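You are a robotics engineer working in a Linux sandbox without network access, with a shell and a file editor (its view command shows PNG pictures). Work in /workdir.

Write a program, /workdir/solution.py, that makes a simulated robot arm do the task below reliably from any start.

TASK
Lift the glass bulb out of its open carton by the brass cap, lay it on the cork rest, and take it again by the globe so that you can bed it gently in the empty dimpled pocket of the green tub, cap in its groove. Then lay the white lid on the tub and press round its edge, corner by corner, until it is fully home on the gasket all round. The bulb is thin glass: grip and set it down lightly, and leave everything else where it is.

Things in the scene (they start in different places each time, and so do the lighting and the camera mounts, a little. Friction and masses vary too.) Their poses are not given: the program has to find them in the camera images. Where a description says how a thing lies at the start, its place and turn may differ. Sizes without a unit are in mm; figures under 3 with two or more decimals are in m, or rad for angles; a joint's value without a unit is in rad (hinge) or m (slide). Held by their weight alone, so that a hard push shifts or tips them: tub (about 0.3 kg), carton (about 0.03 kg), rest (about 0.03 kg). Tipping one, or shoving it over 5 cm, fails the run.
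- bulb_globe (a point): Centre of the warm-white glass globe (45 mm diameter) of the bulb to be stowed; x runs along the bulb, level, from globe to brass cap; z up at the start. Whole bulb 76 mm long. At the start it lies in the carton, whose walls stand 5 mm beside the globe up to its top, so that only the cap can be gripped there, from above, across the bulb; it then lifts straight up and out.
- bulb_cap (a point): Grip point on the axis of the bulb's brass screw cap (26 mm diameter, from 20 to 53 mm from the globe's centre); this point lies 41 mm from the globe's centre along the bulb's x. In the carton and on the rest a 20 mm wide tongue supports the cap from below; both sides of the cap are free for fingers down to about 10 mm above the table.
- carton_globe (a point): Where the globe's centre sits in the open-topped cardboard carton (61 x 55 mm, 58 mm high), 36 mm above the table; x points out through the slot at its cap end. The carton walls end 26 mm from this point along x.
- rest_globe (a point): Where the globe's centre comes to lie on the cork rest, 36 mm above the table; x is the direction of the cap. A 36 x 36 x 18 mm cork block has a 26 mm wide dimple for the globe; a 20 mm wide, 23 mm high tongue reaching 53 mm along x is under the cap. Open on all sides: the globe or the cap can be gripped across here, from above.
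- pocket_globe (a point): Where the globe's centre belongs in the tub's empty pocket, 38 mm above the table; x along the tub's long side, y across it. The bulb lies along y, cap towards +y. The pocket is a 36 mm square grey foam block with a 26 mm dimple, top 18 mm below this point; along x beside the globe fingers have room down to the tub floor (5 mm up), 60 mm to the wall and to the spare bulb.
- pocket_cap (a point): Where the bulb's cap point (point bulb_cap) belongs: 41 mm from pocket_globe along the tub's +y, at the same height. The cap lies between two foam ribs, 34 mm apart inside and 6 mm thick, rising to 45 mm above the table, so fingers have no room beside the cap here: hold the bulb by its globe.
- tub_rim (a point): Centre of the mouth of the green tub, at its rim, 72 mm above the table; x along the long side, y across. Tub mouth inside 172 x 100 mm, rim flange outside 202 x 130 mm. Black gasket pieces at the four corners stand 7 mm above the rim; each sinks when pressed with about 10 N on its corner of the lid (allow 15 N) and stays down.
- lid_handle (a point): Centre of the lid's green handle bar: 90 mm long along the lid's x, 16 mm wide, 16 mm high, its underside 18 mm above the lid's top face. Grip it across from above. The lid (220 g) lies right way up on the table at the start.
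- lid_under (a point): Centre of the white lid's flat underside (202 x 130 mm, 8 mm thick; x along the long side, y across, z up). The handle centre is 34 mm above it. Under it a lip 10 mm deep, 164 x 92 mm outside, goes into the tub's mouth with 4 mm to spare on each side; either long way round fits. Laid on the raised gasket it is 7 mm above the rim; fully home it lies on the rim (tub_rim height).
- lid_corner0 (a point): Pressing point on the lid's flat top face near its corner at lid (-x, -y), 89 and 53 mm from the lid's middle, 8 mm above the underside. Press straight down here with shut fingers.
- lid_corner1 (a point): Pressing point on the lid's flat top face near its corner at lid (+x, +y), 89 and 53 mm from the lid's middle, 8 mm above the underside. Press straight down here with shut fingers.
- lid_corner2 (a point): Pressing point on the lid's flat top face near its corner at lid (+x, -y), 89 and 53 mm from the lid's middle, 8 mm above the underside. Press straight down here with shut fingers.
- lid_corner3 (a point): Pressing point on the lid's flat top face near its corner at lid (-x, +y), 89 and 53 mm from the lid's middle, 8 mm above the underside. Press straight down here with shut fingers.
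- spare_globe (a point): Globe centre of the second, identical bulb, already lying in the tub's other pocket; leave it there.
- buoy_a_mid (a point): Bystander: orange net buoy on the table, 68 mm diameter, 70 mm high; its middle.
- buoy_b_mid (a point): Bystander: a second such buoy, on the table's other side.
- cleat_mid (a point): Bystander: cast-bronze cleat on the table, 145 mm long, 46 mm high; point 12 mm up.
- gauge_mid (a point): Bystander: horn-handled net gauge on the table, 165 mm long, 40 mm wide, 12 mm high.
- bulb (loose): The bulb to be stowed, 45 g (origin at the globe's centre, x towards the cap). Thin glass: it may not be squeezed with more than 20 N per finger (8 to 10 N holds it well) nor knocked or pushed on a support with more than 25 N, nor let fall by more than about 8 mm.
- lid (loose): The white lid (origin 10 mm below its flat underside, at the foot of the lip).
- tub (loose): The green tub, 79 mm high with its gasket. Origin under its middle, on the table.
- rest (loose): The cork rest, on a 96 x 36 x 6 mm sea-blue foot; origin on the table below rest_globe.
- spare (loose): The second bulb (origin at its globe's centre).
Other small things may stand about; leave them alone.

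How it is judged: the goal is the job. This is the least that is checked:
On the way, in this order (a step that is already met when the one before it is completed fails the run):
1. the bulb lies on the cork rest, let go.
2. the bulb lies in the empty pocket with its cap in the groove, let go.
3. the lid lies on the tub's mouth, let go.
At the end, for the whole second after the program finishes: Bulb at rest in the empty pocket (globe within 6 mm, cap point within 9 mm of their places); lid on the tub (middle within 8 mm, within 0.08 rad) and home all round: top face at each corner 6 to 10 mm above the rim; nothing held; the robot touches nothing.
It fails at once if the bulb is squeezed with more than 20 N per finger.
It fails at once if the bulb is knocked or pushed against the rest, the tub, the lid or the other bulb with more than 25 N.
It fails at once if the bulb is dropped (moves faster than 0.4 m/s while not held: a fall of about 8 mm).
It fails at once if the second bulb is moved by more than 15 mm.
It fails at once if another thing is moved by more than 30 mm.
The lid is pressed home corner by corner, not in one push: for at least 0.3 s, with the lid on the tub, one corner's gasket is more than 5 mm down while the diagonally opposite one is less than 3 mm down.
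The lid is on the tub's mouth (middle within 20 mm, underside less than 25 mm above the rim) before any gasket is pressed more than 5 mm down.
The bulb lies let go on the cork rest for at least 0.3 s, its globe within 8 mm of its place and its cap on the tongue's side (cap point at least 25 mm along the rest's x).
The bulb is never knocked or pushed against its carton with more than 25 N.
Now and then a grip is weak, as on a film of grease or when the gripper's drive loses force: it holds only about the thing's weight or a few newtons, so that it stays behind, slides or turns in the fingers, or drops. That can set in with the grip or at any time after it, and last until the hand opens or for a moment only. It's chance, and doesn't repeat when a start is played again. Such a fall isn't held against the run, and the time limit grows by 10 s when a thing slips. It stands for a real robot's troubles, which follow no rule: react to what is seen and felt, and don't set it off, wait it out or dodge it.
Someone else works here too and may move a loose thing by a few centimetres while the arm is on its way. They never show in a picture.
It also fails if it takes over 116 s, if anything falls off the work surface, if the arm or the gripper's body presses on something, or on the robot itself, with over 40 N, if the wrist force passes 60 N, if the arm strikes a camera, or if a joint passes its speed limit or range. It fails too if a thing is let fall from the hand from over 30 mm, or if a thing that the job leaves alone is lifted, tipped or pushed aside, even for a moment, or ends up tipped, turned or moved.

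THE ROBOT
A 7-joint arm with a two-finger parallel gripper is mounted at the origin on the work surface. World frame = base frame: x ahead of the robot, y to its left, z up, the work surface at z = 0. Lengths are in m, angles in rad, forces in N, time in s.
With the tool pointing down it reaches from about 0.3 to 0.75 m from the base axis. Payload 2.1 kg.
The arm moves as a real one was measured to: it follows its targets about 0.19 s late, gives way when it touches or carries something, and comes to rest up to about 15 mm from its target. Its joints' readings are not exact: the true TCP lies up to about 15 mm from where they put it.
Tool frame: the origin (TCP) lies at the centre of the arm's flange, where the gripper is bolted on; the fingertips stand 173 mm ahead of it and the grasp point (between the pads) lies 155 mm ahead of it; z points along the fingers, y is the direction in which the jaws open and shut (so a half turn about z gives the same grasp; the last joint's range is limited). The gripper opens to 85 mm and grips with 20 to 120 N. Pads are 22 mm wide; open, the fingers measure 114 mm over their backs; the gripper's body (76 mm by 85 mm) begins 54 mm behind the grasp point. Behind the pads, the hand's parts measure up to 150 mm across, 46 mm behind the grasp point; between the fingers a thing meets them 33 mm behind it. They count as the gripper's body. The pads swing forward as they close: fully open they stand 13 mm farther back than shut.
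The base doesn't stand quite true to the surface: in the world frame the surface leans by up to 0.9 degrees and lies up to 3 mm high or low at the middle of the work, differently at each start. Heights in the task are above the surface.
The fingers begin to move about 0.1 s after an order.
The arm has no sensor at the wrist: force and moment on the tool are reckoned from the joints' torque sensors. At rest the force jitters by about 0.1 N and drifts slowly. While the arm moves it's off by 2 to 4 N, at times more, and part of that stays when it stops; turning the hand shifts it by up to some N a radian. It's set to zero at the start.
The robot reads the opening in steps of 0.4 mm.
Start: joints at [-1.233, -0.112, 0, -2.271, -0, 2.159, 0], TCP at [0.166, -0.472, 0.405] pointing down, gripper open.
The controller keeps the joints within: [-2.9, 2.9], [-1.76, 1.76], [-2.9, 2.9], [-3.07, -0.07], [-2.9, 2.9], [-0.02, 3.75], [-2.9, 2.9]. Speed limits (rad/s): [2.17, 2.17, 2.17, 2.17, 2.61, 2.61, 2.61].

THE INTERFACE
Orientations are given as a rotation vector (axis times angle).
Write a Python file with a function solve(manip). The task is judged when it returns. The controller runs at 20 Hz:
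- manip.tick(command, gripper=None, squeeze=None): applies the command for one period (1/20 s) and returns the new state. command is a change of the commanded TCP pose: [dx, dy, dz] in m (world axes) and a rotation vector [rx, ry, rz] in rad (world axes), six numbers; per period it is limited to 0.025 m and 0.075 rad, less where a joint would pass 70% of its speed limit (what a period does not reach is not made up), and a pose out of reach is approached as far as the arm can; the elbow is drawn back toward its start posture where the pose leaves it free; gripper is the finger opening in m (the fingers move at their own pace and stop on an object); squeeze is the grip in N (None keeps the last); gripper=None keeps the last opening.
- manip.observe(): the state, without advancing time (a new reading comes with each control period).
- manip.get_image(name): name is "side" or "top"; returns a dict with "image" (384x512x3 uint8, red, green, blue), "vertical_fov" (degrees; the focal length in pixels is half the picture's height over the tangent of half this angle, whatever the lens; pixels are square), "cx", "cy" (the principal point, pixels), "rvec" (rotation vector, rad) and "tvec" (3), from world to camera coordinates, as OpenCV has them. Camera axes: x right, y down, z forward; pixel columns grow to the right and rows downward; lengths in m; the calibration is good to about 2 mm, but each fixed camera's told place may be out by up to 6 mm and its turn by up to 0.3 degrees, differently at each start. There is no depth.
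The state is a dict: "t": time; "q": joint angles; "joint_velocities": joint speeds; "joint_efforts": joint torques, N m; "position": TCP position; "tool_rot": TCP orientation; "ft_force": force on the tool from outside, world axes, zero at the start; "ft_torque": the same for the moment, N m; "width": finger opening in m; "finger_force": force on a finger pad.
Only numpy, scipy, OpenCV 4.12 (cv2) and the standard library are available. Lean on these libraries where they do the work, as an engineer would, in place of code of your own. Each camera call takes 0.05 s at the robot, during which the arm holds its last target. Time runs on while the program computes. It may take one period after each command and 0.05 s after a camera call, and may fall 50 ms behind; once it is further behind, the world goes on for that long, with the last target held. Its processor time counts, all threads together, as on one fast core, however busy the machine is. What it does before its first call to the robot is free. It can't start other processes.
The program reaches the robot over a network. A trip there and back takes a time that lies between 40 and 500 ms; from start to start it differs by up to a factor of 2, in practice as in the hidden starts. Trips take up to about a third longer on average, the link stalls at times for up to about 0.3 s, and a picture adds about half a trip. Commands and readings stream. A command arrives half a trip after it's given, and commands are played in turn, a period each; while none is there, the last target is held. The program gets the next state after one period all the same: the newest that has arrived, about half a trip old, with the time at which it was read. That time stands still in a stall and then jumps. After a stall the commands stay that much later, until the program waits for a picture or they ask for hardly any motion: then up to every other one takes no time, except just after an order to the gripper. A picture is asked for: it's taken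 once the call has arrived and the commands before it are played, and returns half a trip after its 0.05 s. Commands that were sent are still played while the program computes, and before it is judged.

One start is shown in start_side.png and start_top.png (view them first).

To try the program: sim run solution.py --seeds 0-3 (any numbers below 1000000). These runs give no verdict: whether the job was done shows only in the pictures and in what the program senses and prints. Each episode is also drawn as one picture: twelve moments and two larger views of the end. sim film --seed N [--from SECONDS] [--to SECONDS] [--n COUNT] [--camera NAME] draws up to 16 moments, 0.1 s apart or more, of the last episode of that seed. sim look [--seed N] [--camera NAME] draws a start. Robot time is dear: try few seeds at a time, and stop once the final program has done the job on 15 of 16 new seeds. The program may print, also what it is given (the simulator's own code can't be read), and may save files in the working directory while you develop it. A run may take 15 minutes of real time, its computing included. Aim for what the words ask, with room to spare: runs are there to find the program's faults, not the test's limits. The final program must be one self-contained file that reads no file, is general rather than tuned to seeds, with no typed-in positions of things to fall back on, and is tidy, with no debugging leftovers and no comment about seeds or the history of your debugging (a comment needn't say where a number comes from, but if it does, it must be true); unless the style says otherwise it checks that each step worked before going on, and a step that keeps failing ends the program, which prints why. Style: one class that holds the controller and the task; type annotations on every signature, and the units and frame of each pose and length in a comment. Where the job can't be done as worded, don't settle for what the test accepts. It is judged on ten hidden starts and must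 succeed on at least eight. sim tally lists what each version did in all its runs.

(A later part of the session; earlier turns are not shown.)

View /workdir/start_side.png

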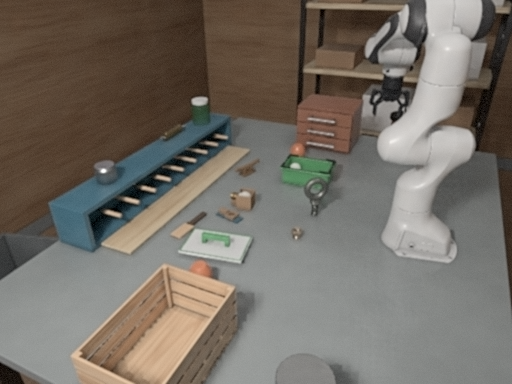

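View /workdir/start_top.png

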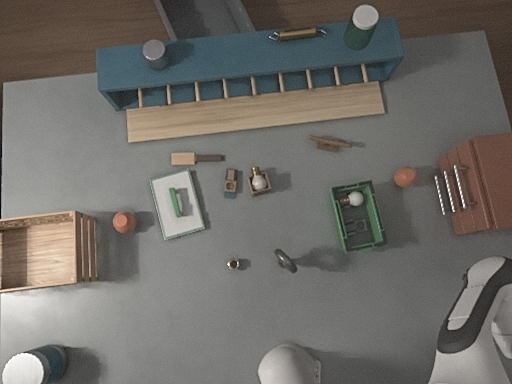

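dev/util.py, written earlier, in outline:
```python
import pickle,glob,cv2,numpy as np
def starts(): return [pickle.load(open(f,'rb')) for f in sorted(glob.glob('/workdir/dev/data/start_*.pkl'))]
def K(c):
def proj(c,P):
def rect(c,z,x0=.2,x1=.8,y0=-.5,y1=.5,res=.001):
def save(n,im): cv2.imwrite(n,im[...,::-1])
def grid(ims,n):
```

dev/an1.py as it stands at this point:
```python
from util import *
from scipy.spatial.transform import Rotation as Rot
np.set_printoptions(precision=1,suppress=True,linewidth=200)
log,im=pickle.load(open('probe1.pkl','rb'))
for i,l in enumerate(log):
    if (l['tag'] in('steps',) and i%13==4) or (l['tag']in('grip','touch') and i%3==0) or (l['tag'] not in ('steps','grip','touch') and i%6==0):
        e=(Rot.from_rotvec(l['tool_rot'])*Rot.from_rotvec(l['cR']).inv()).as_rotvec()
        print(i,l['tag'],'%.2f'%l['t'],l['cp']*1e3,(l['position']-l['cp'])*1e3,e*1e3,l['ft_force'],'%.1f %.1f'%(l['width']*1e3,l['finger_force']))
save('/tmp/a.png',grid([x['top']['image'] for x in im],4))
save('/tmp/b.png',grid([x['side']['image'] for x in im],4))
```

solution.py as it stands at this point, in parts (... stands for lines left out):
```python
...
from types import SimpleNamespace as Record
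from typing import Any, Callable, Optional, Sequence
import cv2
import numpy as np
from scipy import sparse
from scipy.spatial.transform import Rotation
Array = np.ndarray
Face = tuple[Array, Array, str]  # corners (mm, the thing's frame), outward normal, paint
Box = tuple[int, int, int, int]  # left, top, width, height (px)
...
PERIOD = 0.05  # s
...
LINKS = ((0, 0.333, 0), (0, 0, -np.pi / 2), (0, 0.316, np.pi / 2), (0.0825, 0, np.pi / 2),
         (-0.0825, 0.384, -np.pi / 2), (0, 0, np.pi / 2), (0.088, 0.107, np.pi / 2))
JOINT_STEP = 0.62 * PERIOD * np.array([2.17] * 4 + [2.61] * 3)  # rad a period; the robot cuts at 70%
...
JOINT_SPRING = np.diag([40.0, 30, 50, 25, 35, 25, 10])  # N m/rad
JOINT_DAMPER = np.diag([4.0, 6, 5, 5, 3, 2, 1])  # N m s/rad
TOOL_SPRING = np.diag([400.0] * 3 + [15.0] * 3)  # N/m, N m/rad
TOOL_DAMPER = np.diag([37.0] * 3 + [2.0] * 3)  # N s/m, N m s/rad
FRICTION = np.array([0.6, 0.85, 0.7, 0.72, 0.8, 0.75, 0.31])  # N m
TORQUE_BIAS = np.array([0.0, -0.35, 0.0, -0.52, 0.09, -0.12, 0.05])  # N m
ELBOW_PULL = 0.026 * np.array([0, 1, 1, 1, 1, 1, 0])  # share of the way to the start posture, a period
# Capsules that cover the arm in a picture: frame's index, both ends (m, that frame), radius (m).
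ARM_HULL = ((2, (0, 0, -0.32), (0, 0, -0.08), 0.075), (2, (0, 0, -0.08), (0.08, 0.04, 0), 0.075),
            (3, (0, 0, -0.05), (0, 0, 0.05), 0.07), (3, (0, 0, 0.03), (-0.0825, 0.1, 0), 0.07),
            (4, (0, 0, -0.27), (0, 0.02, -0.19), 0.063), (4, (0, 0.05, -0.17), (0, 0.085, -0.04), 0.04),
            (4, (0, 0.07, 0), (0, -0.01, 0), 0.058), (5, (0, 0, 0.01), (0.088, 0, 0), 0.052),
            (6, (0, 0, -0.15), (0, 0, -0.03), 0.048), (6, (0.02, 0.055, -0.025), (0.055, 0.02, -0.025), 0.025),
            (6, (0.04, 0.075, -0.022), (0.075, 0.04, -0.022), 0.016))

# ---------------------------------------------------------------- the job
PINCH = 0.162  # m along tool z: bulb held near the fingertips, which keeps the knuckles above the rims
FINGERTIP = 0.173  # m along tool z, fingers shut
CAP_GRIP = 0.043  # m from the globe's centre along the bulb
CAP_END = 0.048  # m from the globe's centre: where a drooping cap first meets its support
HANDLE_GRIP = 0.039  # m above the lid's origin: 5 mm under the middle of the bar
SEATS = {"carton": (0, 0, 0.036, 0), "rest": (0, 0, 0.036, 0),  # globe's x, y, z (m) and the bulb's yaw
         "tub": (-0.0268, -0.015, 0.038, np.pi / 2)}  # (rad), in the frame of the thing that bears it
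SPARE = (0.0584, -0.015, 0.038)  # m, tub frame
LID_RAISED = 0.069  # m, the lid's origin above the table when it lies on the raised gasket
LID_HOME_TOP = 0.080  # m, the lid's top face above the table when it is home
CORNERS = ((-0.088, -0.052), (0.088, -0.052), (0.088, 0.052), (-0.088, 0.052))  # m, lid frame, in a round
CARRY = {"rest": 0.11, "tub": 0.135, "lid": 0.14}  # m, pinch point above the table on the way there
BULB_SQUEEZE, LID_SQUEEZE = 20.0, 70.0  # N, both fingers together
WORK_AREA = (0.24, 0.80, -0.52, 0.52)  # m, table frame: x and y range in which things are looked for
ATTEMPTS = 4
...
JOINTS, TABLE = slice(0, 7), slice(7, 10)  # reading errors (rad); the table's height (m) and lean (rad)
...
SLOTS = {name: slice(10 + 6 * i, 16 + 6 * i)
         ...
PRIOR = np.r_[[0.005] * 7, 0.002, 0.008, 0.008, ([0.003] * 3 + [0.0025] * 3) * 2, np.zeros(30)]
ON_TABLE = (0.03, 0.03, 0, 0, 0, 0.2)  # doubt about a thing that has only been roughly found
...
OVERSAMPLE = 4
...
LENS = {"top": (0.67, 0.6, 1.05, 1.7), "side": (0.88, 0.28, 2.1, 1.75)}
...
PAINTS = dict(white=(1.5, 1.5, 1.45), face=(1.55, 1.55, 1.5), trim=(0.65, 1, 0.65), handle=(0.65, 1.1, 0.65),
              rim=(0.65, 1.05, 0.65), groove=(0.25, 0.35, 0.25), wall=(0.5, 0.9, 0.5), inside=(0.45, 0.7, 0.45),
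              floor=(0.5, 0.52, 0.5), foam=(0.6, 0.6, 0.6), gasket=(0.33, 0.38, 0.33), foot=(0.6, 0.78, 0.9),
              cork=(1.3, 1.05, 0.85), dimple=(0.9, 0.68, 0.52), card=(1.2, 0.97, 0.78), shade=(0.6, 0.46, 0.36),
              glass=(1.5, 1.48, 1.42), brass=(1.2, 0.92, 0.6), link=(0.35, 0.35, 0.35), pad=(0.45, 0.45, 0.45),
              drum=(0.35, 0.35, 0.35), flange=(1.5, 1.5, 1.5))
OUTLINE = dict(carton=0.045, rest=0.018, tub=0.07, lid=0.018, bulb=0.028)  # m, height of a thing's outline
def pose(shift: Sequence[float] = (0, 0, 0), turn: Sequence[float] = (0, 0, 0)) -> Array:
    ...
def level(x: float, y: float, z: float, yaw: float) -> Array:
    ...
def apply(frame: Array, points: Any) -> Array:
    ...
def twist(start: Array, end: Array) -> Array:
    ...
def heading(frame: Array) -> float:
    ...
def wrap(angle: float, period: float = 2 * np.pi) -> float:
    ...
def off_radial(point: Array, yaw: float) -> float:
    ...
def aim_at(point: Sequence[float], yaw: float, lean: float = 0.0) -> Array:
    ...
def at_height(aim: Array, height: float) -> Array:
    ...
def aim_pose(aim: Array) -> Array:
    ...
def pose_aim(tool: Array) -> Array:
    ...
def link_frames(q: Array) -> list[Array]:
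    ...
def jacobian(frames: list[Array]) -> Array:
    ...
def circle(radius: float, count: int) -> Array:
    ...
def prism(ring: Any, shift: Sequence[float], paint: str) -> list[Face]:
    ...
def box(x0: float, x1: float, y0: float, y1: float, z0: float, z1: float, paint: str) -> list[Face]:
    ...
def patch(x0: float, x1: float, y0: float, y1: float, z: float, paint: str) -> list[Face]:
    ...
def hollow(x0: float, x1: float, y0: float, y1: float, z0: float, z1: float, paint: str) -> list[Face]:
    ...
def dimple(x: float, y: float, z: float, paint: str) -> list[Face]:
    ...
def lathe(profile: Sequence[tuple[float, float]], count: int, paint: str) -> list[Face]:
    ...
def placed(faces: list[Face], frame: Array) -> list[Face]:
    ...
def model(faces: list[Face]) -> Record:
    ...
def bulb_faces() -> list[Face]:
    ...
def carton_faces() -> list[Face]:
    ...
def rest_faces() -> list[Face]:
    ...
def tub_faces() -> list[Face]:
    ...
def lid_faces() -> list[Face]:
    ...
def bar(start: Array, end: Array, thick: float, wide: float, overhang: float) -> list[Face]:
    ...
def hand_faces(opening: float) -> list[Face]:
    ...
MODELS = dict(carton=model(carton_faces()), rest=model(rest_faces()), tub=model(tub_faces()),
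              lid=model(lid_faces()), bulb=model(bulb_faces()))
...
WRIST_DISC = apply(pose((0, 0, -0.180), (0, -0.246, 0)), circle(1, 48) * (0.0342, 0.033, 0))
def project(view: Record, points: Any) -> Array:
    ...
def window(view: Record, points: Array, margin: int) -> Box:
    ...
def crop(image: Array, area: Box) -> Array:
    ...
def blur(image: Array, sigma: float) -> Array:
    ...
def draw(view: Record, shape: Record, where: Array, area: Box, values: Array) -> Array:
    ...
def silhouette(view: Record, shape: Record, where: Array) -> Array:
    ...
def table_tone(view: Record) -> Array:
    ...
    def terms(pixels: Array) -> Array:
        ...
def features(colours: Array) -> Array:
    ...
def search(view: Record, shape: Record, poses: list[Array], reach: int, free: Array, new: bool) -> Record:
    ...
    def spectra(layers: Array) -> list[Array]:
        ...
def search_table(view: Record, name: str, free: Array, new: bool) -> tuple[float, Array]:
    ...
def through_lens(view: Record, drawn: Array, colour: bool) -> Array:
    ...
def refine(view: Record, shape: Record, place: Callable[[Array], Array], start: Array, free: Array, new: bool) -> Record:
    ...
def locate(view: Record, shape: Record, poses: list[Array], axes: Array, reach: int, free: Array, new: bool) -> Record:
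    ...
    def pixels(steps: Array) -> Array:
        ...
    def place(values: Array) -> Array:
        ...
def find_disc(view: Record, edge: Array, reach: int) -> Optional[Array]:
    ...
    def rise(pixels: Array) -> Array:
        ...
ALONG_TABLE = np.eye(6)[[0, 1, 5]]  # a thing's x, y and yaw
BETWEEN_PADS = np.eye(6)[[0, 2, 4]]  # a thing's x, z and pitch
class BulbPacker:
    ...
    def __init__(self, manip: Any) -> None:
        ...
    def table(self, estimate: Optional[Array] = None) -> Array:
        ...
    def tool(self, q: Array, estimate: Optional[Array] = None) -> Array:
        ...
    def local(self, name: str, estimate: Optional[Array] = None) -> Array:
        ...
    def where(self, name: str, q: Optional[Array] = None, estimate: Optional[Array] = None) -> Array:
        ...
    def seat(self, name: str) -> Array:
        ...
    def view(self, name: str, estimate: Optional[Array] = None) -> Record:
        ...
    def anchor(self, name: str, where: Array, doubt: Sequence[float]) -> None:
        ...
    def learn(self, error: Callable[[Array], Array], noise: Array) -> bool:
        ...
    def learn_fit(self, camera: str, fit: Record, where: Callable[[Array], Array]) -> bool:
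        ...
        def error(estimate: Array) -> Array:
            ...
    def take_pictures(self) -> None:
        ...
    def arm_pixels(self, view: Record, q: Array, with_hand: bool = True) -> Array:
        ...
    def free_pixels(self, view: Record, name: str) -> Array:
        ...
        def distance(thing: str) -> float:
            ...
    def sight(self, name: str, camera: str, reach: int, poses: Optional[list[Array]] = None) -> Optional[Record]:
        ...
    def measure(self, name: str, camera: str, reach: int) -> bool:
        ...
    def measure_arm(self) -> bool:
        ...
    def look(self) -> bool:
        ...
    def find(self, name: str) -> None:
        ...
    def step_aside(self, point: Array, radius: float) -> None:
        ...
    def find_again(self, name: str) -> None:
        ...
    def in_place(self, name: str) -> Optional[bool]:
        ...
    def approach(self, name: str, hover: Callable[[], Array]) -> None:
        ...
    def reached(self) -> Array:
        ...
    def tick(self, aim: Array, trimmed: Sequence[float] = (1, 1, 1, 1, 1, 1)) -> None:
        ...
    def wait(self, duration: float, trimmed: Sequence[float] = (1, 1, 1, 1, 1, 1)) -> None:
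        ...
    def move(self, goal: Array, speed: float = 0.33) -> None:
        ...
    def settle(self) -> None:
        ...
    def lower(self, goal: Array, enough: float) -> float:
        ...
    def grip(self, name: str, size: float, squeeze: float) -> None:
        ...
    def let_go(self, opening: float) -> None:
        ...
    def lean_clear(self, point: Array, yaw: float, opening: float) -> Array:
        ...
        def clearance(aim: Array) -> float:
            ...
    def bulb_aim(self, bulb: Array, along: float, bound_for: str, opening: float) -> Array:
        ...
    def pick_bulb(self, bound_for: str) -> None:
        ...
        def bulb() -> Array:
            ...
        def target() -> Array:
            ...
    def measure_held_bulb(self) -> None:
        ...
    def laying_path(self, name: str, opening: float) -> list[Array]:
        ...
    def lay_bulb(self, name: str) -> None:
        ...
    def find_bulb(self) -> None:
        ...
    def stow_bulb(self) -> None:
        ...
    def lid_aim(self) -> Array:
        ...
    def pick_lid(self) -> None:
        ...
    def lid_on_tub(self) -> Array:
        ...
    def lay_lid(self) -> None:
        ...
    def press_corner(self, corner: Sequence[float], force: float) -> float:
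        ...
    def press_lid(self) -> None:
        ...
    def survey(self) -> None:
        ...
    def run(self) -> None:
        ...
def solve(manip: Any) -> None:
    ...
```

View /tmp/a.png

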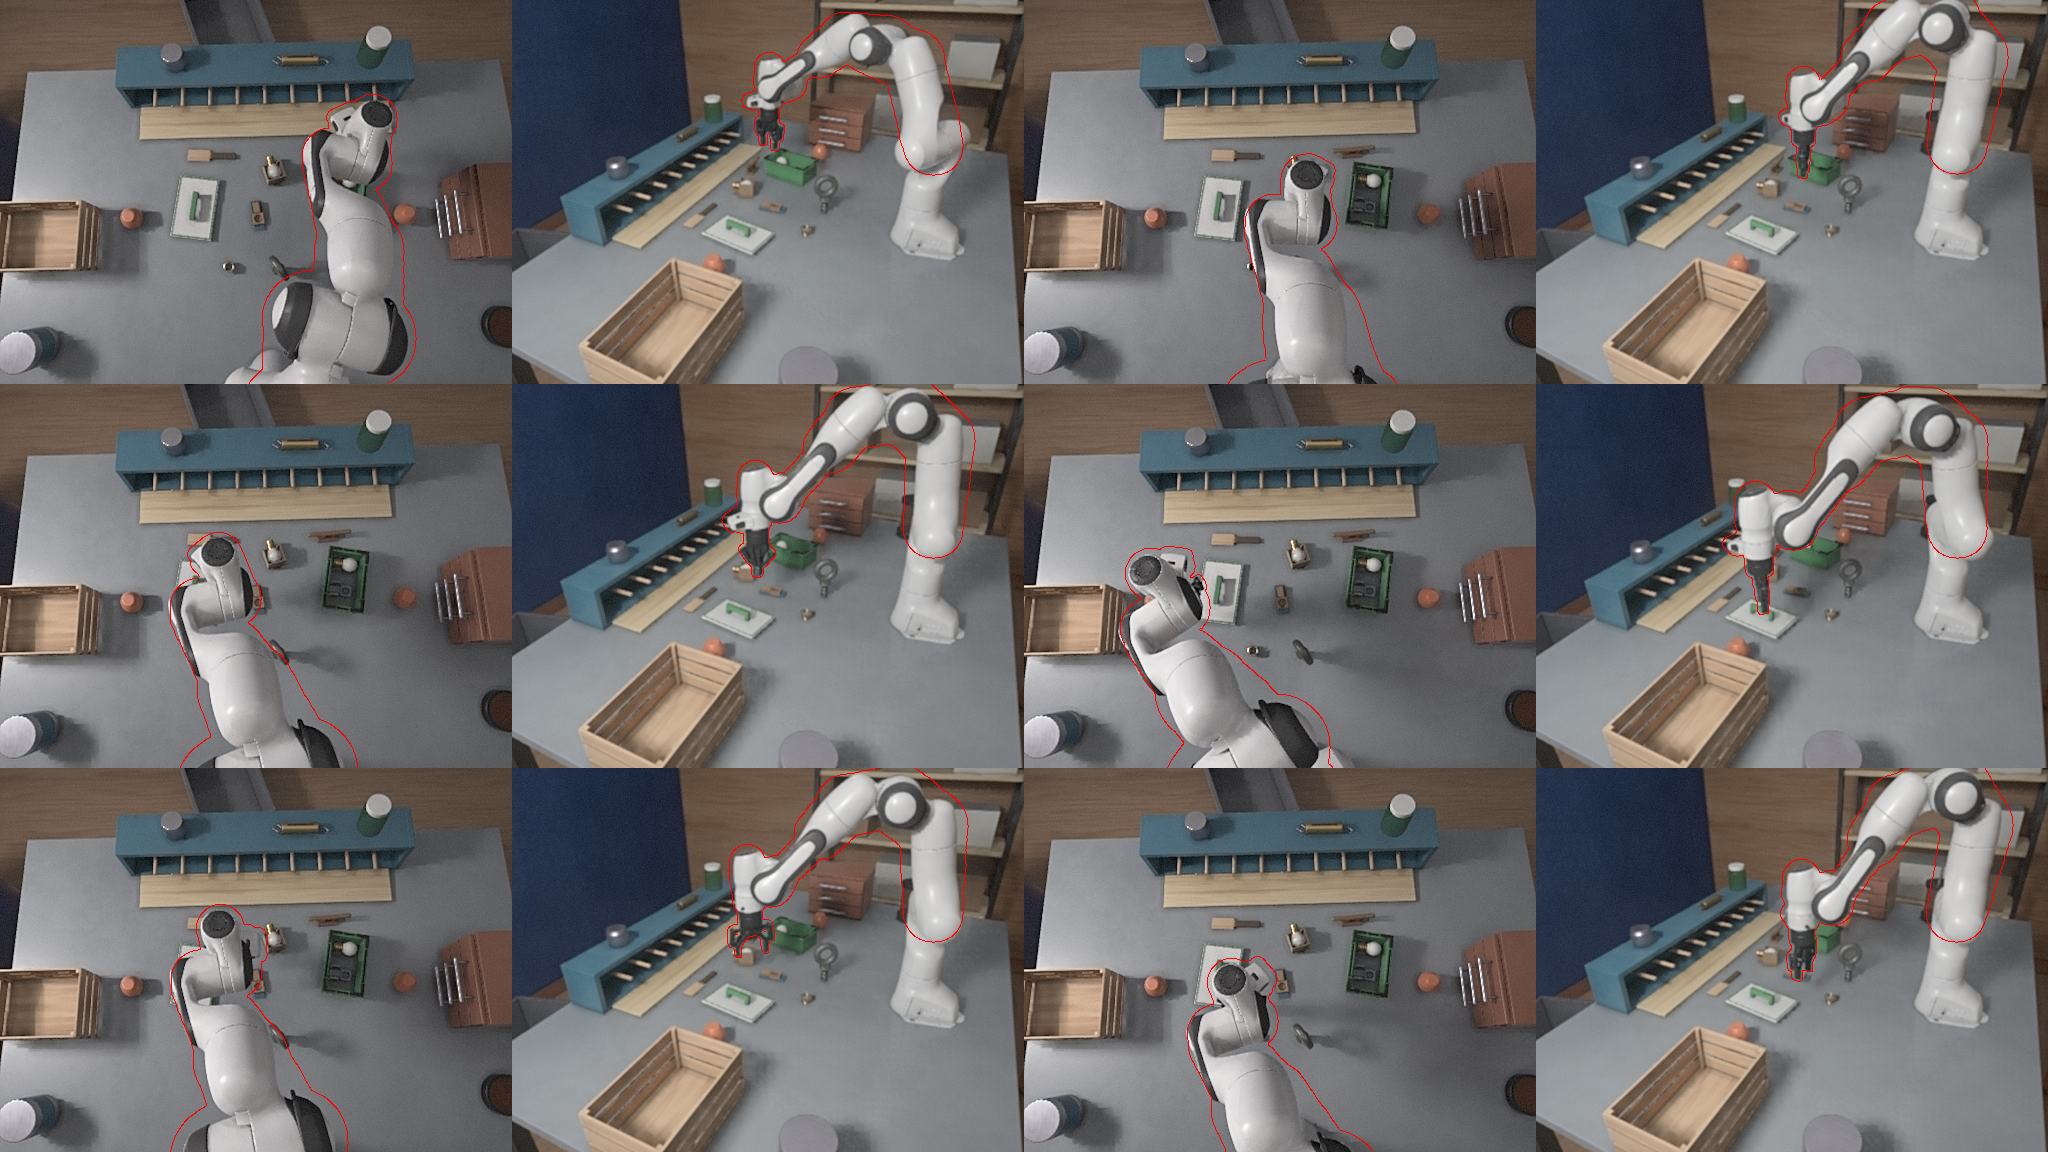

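```bash
cd /workdir; python3 - <<'E'
s=open('solution.py').read()
s=s.replace("(4, (0, 0.05, -0.17), (0, 0.085, -0.04), 0.04)","(4, (0, 0.055, -0.18), (0, 0.095, -0.01), 0.043)")
s=s.replace("(4, (0, 0.07, 0), (0, -0.01, 0), 0.058)","(4, (0, 0.078, 0), (0, -0.01, 0), 0.058)")
open('solution.py','w').write(s)
E
cat > dev/mock.py <<'E'
import sys;sys.path.insert(0,'/workdir')
import solution as S, numpy as np
from util import plot
from scipy.spatial.transform import Rotation as Rot
class Mock:
    def __init__(s,d,k):
        s.q=np.array([-1.233,-0.112,0,-2.271,0,2.159,0]);s.q0=s.q.copy();s.qc=s.q.copy();s.v=np.zeros(7);s.T=S.link_frames(s.q)[-1];s.h=[s.st()]*d;s.F=np.array([.7,.9,.8,.77,.88,.8,.34])*k;s.mx=0
    def st(s): return dict(q=s.q.copy(),t=0,width=.085,ft_force=np.zeros(3))
    def observe(s): return s.h[0]
    def tick(s,c,g,sq):
        s.T=S.pose(s.T[:3,3]+c[:3],(Rot.from_rotvec(c[3:])*Rot.from_matrix(s.T[:3,:3])).as_rotvec());o=s.qc.copy()
        for pull in(S.ELBOW_PULL*1.05*(s.q0-s.qc),np.zeros(7)):
            f=S.link_frames(s.qc);J=S.jacobian(f);s.qc=s.qc+pull+np.linalg.pinv(J)@(S.twist(f[-1],s.T)-J@pull)
        s.mx=max(s.mx,(abs(s.qc-o)/S.JOINT_STEP*.62).max())
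        J=S.jacobian(S.link_frames(s.q));K=S.JOINT_SPRING+J.T@S.TOOL_SPRING@J;D=S.JOINT_DAMPER+J.T@S.TOOL_DAMPER@J
        M=np.diag([.5,.6,.5,.4,.12,.1,.08])+J[:3].T@J[:3]*4;dt=.01
        for i in range(5):
            A=M/dt+D+K*dt;b=M@s.v/dt+K@(s.qc-s.q)-S.TORQUE_BIAS;v=s.v.copy()
            for _ in range(8):
                for j in range(7):
                    r=b[j]-A[j]@v+A[j,j]*v[j];v[j]=np.sign(r)*max(0,abs(r)-s.F[j])/A[j,j]
            s.v=v;s.q=s.q+v*dt
        s.h=s.h[1:]+[s.st()];return s.h[0]
out=[]
for d,k in((5,1),(7,1.15),(4,.85)):
    m=Mock(d,k);b=S.BulbPacker(m);b.delay=5;L=[];ot=b.tick
    def tick(a,*r):
        ot(a,*r);L.append(b.trail[max(0,len(b.trail)-2)]-S.pose_aim(b.tool(m.q)))
    b.tick=tick
    for p,y in(((.5,-.15,.135),-1),((.62,0,.095),.2),((.623,.002,.095),.2),((.623,.002,.036),.2),((.623,.002,.11),.2),((.5,.05,.11),0),((.5,.05,.05),0),((.46,.05,.05),0),((.46,.05,.135),0),((.48,-.27,.135),1.5),((.48,-.27,.05),1.5),((.48,-.27,.135),1.5),((.45,.3,.135),-1.2)):
        n=len(L);b.move(S.aim_at(p,y),.33 if abs(p[2]-b.aim[2])<.04 or n==0 else .16);n1=len(L);b.settle();print(n1-n,len(L)-n1,(L[-1]*1e3).round(1),end=' | ')
    print('\nmax',m.mx);out.append(np.clip(np.array(L),-.02,.02))
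plot([[o[:,j] for j in js] for o in out for js in((0,1,2),(3,4,5))],'/tmp/a.png')
E
cd dev; OMP_NUM_THREADS=1 python3 mock.py
```

```text
41 19 [-0.4  0.4 -1.2  0.1  1.6  0.5] | 35 13 [ 1.2  0.7 -0.5  0.5 -1.   0.4] | 6 6 [ 1.1  0.4 -0.2  0.9  0.1  0.5] | 15 30 [ 1.  -0.2 -0.4 -0.6 -1.1  0.5] | 18 12 [ 0.4 -0.1  3.2 -0.5 -1.7  0.5] | 16 30 [-0.4  0.8  0.3 -0.2 -0.6 -1.2] | 15 23 [ 1.   0.9 -1.5 -1.8 -1.3 -1.1] | 9 30 [-0.2 -0.1  0.2 -1.3 -1.5 -0.4] | 20 12 [ 0.1  0.9  3.  -0.3 -2.6 -0.4] | 40 14 [-0.9 -0.4  0.4  0.2 -0.6  2.3] | 20 18 [ 0.5 -0.7 -1.5 -1.7 -1.9  3. ] | 20 13 [ 0.2 -0.1  3.  -1.8  1.3  1.2] | 65 12 [-0.2  0.9  0.1 -0.1  1.2 -1.9] | 
max 0.6012599388568508
41 30 [-1.1  0.5 -0.5  2.1  3.   0.9] | 35 25 [ 0.9  0.4 -0.1  2.3 -1.1  0.9] | 6 19 [ 0.5  0.4 -0.6  3.2  1.1  1.1] | 15 27 [ 1.4 -0.6 -1.1 -2.6 -1.   0.9] | 18 29 [-0.8 -0.   1.1 -1.6  0.1  1.1] | 
Traceback (most recent call last):
  File "/workdir/dev/mock.py", line 31, in <module>
    n=len(L);b.move(S.aim_at(p,y),.33 if abs(p[2]-b.aim[2])<.04 or n==0 else .16);n1=len(L);b.settle();print(n1-n,len(L)-n1,(L[-1]*1e3).round(1),end=' | ')
                                                                                            ~~~~~~~~^^
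  File "/workdir/solution.py", line 859, in settle
    raise RuntimeError("the hand does not get to its aim")
RuntimeError: the hand does not get to its aim
```

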